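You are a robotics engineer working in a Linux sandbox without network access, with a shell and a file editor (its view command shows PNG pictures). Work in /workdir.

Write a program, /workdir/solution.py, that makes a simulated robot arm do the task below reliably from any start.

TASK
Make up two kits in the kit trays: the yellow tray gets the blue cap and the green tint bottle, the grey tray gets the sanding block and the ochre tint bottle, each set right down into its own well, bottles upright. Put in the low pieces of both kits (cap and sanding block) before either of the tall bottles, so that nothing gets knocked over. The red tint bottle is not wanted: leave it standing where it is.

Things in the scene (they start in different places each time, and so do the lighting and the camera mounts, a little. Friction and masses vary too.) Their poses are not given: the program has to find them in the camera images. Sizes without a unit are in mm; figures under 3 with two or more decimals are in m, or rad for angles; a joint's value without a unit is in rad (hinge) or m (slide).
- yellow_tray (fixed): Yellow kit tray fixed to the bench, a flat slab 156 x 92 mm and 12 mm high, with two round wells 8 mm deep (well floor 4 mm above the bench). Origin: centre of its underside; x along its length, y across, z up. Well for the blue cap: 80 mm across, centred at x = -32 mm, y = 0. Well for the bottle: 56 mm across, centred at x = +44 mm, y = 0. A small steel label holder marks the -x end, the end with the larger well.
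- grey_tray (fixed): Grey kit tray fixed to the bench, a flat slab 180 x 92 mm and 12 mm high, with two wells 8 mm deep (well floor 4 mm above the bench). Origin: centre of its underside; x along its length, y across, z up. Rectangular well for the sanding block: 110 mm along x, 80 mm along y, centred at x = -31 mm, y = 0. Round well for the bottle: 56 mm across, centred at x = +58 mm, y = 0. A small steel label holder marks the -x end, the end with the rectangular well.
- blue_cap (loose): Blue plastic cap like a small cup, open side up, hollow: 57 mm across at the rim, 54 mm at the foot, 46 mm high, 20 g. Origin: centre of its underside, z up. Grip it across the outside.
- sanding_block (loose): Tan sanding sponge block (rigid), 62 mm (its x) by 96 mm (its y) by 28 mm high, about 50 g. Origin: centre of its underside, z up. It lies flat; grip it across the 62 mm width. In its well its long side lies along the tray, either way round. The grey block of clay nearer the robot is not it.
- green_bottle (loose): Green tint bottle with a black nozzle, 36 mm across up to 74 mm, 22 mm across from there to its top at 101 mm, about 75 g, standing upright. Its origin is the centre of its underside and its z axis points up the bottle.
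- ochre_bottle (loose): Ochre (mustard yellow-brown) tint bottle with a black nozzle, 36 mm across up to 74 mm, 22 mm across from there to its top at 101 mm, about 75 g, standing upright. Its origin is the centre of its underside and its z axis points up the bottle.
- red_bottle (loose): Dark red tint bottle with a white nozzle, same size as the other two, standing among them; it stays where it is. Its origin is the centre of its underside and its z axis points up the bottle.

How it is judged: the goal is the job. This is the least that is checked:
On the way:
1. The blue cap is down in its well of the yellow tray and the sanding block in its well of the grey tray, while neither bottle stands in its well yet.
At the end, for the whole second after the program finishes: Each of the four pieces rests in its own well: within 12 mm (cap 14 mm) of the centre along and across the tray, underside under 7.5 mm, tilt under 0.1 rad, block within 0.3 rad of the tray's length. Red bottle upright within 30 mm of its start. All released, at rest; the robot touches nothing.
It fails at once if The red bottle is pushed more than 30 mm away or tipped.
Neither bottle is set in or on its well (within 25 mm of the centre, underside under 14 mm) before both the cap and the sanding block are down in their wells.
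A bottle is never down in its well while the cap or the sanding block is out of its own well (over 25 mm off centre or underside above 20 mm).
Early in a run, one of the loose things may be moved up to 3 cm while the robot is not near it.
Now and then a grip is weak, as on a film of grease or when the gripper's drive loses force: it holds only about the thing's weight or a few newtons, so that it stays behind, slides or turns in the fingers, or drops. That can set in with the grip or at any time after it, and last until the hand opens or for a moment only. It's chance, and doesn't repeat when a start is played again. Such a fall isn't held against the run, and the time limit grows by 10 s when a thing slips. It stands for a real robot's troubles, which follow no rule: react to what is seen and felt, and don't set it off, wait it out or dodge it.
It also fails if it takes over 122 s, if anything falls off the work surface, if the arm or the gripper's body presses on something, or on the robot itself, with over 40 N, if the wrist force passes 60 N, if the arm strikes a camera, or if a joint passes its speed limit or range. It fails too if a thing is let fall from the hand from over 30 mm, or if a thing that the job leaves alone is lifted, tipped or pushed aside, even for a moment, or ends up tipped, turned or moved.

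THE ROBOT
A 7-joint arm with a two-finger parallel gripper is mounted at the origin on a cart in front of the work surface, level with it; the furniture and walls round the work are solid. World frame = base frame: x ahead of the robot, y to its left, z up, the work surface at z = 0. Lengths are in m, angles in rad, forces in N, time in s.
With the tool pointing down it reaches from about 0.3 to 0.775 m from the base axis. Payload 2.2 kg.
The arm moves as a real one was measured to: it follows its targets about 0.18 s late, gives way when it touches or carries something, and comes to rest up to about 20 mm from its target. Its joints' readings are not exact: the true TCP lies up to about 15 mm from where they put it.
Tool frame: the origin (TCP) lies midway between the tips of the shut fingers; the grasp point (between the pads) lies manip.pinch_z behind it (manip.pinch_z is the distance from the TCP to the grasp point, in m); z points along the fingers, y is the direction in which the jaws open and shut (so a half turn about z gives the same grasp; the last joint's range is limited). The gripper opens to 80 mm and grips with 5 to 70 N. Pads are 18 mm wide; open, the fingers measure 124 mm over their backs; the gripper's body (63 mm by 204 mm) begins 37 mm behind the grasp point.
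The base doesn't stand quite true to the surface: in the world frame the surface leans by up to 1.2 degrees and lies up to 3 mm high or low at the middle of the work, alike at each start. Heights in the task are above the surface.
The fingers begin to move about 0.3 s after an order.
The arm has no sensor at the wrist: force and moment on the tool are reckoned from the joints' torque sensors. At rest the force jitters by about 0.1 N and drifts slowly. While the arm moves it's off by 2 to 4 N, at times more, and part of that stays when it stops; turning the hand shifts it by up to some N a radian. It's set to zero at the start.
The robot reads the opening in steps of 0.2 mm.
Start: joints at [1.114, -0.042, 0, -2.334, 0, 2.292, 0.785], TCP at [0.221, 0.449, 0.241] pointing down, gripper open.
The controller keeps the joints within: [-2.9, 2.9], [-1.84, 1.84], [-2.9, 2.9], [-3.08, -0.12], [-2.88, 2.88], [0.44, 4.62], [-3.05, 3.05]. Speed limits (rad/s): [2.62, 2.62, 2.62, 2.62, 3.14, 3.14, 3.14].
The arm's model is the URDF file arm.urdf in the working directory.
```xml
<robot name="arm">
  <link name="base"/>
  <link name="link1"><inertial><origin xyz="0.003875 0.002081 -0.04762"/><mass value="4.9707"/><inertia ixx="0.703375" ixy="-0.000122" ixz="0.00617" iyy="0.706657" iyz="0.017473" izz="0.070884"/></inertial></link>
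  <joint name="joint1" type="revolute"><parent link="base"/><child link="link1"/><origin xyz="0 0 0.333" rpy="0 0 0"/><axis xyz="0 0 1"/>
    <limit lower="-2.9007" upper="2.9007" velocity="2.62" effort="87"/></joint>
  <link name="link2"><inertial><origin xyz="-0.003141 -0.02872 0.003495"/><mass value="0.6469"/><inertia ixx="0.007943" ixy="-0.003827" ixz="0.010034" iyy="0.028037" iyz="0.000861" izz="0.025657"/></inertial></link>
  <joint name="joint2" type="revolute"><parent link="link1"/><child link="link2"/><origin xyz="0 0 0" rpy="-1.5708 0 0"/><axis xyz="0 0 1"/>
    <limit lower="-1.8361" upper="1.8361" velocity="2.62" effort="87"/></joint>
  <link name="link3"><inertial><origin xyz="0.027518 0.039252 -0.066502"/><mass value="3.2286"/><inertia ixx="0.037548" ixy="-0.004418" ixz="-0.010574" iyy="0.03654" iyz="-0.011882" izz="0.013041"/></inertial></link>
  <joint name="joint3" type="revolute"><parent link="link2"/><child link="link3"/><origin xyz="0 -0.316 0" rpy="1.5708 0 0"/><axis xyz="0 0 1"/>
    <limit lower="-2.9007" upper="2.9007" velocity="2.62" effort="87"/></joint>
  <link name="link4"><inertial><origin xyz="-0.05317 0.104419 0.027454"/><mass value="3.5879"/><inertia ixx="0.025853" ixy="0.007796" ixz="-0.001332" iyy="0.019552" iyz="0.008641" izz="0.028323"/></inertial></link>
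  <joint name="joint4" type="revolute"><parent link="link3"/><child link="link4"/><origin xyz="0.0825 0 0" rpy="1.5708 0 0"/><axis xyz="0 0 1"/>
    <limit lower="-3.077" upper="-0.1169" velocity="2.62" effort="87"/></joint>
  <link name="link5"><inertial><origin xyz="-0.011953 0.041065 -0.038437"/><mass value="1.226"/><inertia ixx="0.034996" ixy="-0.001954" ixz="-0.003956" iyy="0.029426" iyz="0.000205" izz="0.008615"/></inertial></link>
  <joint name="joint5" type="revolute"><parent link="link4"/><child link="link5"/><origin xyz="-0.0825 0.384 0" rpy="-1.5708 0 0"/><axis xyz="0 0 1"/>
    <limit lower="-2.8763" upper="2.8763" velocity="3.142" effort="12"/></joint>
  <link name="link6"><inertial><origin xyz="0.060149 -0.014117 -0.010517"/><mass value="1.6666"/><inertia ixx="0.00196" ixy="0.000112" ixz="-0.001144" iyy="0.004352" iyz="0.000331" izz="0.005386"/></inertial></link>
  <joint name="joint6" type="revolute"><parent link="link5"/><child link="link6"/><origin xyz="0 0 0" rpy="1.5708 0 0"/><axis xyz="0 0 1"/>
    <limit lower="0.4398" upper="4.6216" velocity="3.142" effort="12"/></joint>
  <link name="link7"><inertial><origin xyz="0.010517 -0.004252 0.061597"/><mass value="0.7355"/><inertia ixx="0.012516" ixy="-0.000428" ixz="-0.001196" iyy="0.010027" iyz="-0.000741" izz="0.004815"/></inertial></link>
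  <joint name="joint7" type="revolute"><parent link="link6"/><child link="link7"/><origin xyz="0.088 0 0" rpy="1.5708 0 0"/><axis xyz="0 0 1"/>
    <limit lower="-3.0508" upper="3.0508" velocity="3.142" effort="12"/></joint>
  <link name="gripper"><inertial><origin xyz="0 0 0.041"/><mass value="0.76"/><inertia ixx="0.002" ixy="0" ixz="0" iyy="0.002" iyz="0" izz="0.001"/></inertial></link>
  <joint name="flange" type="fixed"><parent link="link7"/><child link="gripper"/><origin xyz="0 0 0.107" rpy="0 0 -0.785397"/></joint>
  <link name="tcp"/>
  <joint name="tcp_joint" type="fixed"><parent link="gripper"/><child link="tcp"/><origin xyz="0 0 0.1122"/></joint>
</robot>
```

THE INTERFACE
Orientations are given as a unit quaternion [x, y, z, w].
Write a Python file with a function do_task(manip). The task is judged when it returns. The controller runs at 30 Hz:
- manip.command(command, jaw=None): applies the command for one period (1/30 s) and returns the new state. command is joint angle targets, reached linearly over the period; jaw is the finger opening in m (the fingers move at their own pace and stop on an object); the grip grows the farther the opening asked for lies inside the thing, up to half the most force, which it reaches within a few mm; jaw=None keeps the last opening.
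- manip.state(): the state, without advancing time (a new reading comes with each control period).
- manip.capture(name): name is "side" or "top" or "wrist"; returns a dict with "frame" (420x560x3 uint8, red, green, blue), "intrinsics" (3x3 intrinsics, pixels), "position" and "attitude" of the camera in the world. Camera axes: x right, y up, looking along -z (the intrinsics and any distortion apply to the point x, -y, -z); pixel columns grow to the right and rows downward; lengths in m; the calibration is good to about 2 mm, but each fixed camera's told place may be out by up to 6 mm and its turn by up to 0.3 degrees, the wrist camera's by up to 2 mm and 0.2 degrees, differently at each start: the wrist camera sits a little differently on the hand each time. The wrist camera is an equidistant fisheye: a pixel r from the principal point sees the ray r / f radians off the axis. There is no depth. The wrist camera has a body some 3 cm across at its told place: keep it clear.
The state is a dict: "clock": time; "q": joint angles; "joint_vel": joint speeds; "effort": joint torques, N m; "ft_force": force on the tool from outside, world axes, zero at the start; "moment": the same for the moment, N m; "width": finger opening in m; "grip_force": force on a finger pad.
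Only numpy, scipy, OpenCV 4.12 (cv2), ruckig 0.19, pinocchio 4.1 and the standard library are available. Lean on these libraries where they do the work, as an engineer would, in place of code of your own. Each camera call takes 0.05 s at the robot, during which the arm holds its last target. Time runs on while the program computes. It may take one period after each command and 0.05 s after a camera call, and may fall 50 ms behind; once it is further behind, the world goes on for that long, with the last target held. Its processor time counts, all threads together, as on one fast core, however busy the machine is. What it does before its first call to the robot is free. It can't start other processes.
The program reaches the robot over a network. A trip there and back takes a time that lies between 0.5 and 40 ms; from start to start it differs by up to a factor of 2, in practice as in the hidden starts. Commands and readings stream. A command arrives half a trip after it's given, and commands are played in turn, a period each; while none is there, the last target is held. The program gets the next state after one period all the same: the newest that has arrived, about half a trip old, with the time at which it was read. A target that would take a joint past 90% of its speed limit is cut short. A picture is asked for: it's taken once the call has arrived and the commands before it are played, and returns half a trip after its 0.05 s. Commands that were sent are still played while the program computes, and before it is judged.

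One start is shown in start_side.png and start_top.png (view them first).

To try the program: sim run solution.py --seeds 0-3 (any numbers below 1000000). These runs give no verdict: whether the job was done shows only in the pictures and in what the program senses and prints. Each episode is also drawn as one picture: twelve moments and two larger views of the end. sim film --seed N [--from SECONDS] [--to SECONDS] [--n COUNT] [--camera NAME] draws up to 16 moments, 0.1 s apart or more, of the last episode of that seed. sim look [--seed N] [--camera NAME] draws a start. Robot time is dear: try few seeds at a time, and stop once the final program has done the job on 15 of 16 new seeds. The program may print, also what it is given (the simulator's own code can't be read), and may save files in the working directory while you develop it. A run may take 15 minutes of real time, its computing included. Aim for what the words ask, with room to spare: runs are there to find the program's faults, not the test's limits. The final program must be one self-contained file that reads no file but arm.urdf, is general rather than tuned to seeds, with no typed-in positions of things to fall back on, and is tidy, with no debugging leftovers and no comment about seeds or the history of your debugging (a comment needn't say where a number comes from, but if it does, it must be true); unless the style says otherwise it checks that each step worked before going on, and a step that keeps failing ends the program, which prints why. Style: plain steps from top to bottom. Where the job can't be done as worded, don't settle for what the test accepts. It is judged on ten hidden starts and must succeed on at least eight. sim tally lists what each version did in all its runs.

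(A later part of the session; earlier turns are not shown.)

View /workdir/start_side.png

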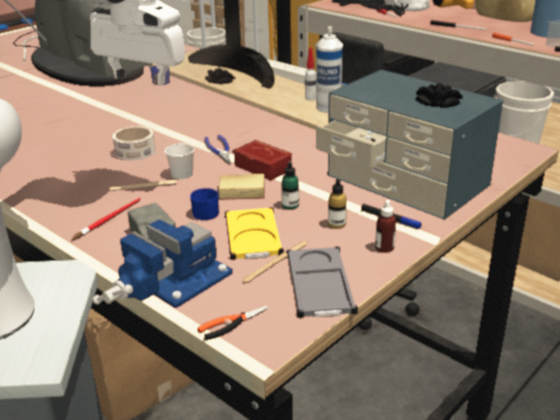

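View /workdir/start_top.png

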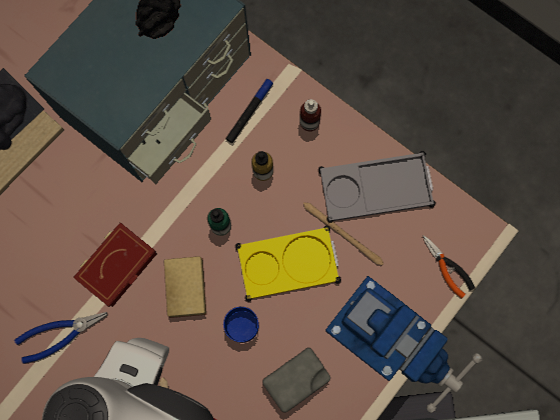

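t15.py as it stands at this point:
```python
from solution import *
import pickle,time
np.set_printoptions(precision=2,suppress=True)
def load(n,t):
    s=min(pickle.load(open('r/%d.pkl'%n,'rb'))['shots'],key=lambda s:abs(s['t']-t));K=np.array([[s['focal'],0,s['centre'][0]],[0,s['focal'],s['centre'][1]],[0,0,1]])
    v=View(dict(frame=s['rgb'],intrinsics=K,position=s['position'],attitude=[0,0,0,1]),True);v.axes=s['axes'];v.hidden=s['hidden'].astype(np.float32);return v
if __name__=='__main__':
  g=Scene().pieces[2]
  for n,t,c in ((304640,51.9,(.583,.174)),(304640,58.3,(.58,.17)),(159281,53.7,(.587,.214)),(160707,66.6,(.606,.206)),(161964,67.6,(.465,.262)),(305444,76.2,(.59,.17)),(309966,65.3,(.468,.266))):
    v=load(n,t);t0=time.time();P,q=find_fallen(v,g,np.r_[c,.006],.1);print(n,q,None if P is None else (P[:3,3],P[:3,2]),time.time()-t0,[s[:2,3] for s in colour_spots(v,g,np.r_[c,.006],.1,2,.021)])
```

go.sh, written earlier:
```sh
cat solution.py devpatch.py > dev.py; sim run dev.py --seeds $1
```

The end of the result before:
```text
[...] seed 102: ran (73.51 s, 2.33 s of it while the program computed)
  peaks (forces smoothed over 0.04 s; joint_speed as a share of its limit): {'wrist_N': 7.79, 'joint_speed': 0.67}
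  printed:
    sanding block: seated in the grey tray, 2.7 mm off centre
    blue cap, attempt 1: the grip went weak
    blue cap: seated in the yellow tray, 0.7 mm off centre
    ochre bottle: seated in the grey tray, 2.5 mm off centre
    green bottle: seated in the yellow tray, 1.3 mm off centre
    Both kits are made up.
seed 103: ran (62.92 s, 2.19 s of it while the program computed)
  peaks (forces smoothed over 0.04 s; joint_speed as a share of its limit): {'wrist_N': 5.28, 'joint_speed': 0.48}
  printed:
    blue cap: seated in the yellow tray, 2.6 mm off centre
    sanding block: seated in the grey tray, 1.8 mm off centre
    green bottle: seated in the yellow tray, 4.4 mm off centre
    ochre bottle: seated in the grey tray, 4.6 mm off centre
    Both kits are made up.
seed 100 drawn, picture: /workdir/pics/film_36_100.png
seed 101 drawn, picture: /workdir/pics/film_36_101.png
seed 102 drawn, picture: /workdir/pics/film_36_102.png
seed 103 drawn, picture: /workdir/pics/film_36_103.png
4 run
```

```bash
cd /workdir; echo 1 > verbose; sh go.sh 101-101 | tee o.txt; sh go.sh 103-103 | tail -22; python3 show.py $(awk '/ log /{print $2}' o.txt) 0 200
```

View /workdir/m.png

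```text
seed 101: ran (77.74 s, 2.85 s of it while the program computed)
  peaks (forces smoothed over 0.04 s; joint_speed as a share of its limit): {'wrist_N': 6.55, 'joint_speed': 0.51}
  printed:
        4.4 survey_trays level [0.4 1.7 0. ] [564.7  51.4   3.6] tilt [0. 0.] yaw 88.5 | [434.  218.8   1.9] tilt [0. 0.] yaw 91.6
        8.0 measure [416.7 395.7   1.9] tilt [-0.  -0.3] yaw 3.4 q 1.00
       12.0 pick_up [417.  395.6   2.3] tilt [-0.3 -0.9] yaw 2.8 q 1.00 held [  0.3   0.  -16.9] tilt [0.6 0. ] yaw 0.0 yaw 3.49 w 55.0
    blue cap, attempt 1: it has shifted in the fingers
      at 13.0 [ 417.   396.    33.3 3490.4   -0.5   -0.8] w 55.0
       16.2 is_seated False [373.9 155.1  -4.8] q 0.00 tray 0.00 tilt 0.0
       16.2 measure [414.  397.8   2.4] tilt [-0. -1.] yaw -1.1 q 1.00
       16.7 measure [414.1 397.9   2.4] tilt [-0.3 -1.1] yaw -2.3 q 1.00
       20.1 pick_up [414.3 397.8   2.3] tilt [-0.5 -1.3] yaw -2.9 q 1.00 held [  0.3   0.  -16.9] tilt [0.9 0. ] yaw 0.0 yaw 3.49 w 55.0
    blue cap, attempt 2: the grip went weak
      at 20.7 [ 415.   397.2   19.1 3490.5    0.2    1.3] w 55.4
       23.5 is_seated False [373.8 158.7  -4.8] q 0.00 tray 0.00 tilt 0.0
       23.5 measure [413.8 399.3   2.4] tilt [-0.3 -1.2] yaw -2.4 q 1.00
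       23.9 measure [413.9 399.2   2.2] tilt [-0.2 -1.1] yaw 1.7 q 1.00
       27.3 pick_up [414.1 399.1   2.4] tilt [-0.6 -1.3] yaw 3.7 q 1.00 held [  0.    0.  -16.8] tilt [1. 0.] yaw 0.0 yaw 3.49 w 55.0
       28.5 check_grip [ -0.2  -1.3 -16.3] tilt [ 1. -0.] yaw -0.0 q 0.95
       32.5 check_grip [ -0.1  -1.3 -16.3] tilt [ 1. -0.] yaw -0.0 q 0.95
       32.5 aim [564.9  51.4   3.2] tilt [0. 0.] yaw 88.5 q 1.00
       35.2 set_down err [ 0.2 -0.2  0.1  2.2  0.2 -0.4] yaw 3.49
    blue cap: seated in the yellow tray, 2.3 mm off centre
       36.7 is_seated True [-2.3 -0.3 -1. ] q 1.00 tray 0.99 tilt 0.4
       39.0 measure [321.2 285.7   0.6] tilt [-0.1 -0.1] yaw -0.6 q 1.00
       42.7 pick_up [321.6 285.5  -0.1] tilt [-0.1 -0.1] yaw -0.3 q 0.99 held [  0.1   0.  -13.5] tilt [0.1 0. ] yaw 0.0 yaw 3.14 w 61.7
       43.9 check_grip [  0.2  -1.1 -13.1] tilt [0.1 0. ] yaw -0.1 q 0.92
       46.8 check_grip [  0.   -1.2 -13.3] tilt [ 0.1 -0. ] yaw -0.0 q 0.94
       46.8 aim [434.5 218.8   2. ] tilt [0. 0.] yaw 91.6 q 1.00
       49.5 set_down err [ 0.2  0.   0.2  1.2 -0.3 -0.5] yaw 1.60
    sanding block: seated in the grey tray, 0.8 mm off centre
       50.8 is_seated True [-0.8 -0.2 -0.8] q 0.99 tray 0.86 tilt 0.1
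       52.7 measure [606.6 226.8   5.2] tilt [-0.5  0. ] yaw -7.0 q 0.99
       56.0 pick_up [607.  227.2   5.5] tilt [-0.7  0.2] yaw -5.9 q 1.00 held [ -0.4   0.  -63.4] tilt [0.2 0. ] yaw 0.0 yaw 1.57 w 35.0
       57.1 check_grip [ -0.   -1.1 -63.2] tilt [0.2 0. ] yaw -0.0 q 0.90
       58.9 check_grip [ -0.   -1.1 -63.1] tilt [0.2 0. ] yaw -0.0 q 0.91
       58.9 aim [566.3  51.4   3.7] tilt [0. 0.] yaw 88.5 q 0.93
       62.0 set_down err [ 0.3  0.3  0.2  1.6 -1.  -0.8] yaw 1.57
    green bottle: seated in the yellow tray, 1.0 mm off centre
       63.4 is_seated True [-1.  -0.4 -0.6] q 1.00 tray 0.92 tilt 0.5
       66.1 measure [531.1 323.4   3.6] tilt [-0.5 -0.7] yaw -0.4 q 1.00
       69.4 pick_up [531.3 323.4   5.4] tilt [-0.7 -1.2] yaw 0.2 q 1.00 held [ -1.    0.  -63.7] tilt [1.3 0. ] yaw 0.0 yaw 4.19 w 35.0
       70.6 check_grip [ -1.1  -0.7 -63.8] tilt [ 1.4 -0. ] yaw -0.0 q 0.93
       72.2 check_grip [ -1.   -0.7 -63.8] tilt [ 1.4 -0. ] yaw 0.0 q 0.90
       72.2 aim [433.5 218.8   1.4] tilt [0. 0.] yaw 91.6 q 0.92
       75.0 set_down err [ 0.2  1.2  1.8  0.8  0.2 -0.1] yaw 4.19
    ochre bottle: seated in the grey tray, 7.5 mm off centre
       76.4 is_seated True [-7.5  0.   0.1] q 0.99 tray 0.79 tilt 0.6
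    Both kits are made up.
    log 936190 t 76.4
seed 101 drawn, picture: /workdir/pics/film_37_101.png
1 run
    sanding block: seated in the grey tray, 1.8 mm off centre
       35.6 is_seated True [ 1.1  1.5 -1.5] q 0.95 tray 0.92 tilt 0.2
       37.5 measure [528.2 313.2   2.8] tilt [-1.   0.1] yaw 2.0 q 0.98
       41.0 pick_up [527.8 314.1   4.2] tilt [-1.8 -0. ] yaw 2.6 q 0.99 held [ -1.6   0.  -63.6] tilt [1.8 0. ] yaw 0.0 yaw 3.14 w 35.0
       42.2 check_grip [ -1.2  -1.6 -63.4] tilt [ 1.8 -0. ] yaw 0.0 q 0.93
       44.7 check_grip [ -1.1  -1.7 -63.4] tilt [ 1.8 -0. ] yaw 0.0 q 0.94
       44.7 aim [555.2  47.1   2.6] tilt [0. 0.] yaw 92.5 q 0.98
       47.7 set_down err [ 0.8 -0.2  1.   2.4  1.8 -1.2] yaw 2.97
    green bottle: seated in the yellow tray, 4.4 mm off centre
       49.2 is_seated True [-4.4 -0.3 -0.4] q 1.00 tray 0.95 tilt 1.5
       51.1 measure [617.2 261.6   4.4] tilt [-1.1 -0.1] yaw 2.6 q 0.99
       54.4 pick_up [617.1 262.2   5.5] tilt [-1.6 -0.1] yaw 0.2 q 1.00 held [ -0.8   0.  -63.5] tilt [1.1 0. ] yaw 0.0 yaw 4.01 w 35.0
       55.5 check_grip [ -1.6  -0.6 -63.6] tilt [ 2.7 -0. ] yaw -0.0 q 0.80
       58.0 check_grip [ -1.5  -0.5 -63.3] tilt [ 2.9 -0. ] yaw -0.0 q 0.77
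       58.0 aim [447.7 199.8   1.5] tilt [0. 0.] yaw 95.3 q 0.92
       61.0 set_down err [ 0.4 -0.2  1.4 -0.5 -1.3  0.6] yaw 3.14
    ochre bottle: seated in the grey tray, 4.6 mm off centre
       62.5 is_seated True [-4.3  1.4 -0.5] q 0.97 tray 0.90 tilt 0.8
    Both kits are made up.
    log 967696 t 62.5
seed 103 drawn, picture: /workdir/pics/film_38_103.png
1 run
```

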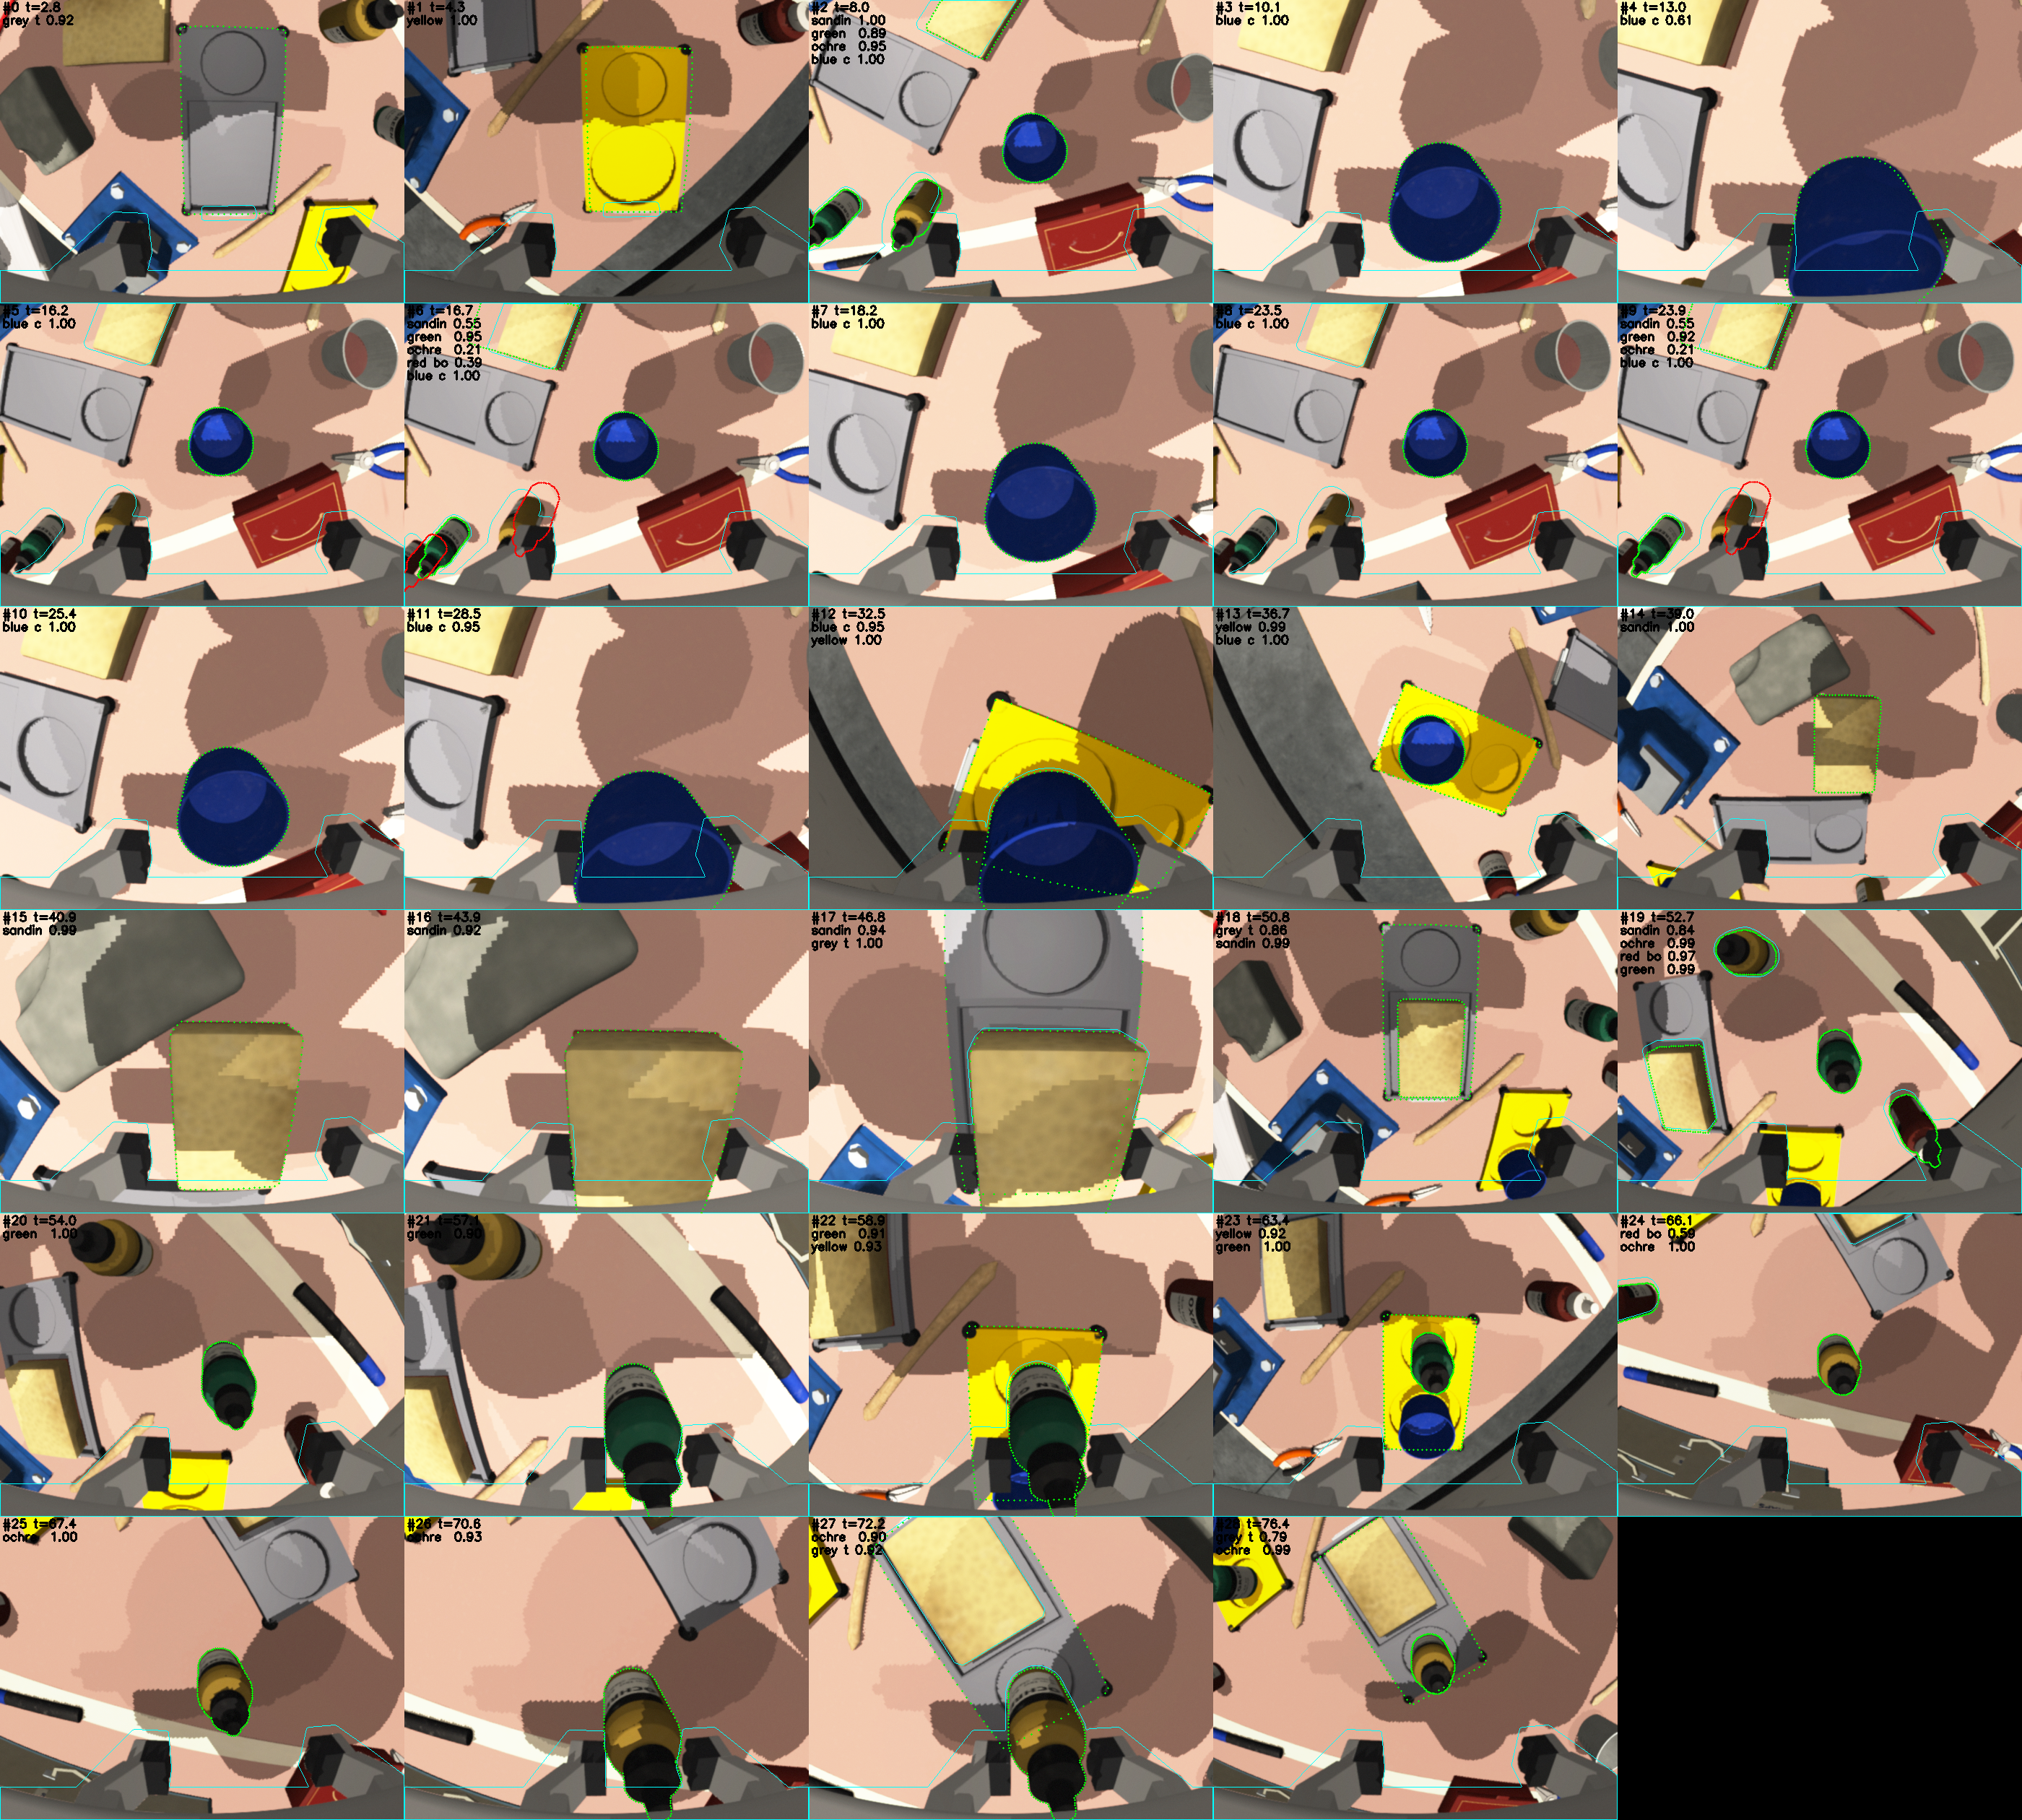

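```bash
cd /workdir; python3 - <<'E'
from t15 import *
sc=Scene();w=sc.bottle_wells[1];out=[]
sh=pickle.load(open('r/936190.pkl','rb'))['shots']
for i,t in ((27,72.2),(28,76.4)):
    v=load(936190,t);P=sh[i]['best']['grey tray'][0];B=sh[i]['best']['ochre bottle'][0];print(P[:3,3]*1000,B[:3,3]*1000,v.position)
    f=cv2.resize(v.rgb[0:340,130:450,::-1].astype(np.uint8),None,fx=3.3,fy=3.3,interpolation=cv2.INTER_CUBIC)
    for px,c in ((outline(v,w.tray,P)[1],(0,255,0)),(v.project(transform(P,w.rim())),(0,0,255)),(v.project(transform(B,lathe((.018,0)))),(255,255,0))):
        for u in (px-(130,0)+.5)*3.3: cv2.circle(f,(int(u[0]),int(u[1])),2,c,-1)
    out.append(f)
cv2.imwrite('m.png',np.hstack(out))
E
```

View /workdir/m.png

```text
[433.45 220.91   1.39] [432.3  277.48  27.69] [0.41 0.21 0.18]
[432.85 226.82   1.46] [431.46 277.25   5.69] [0.41 0.21 0.27]
```

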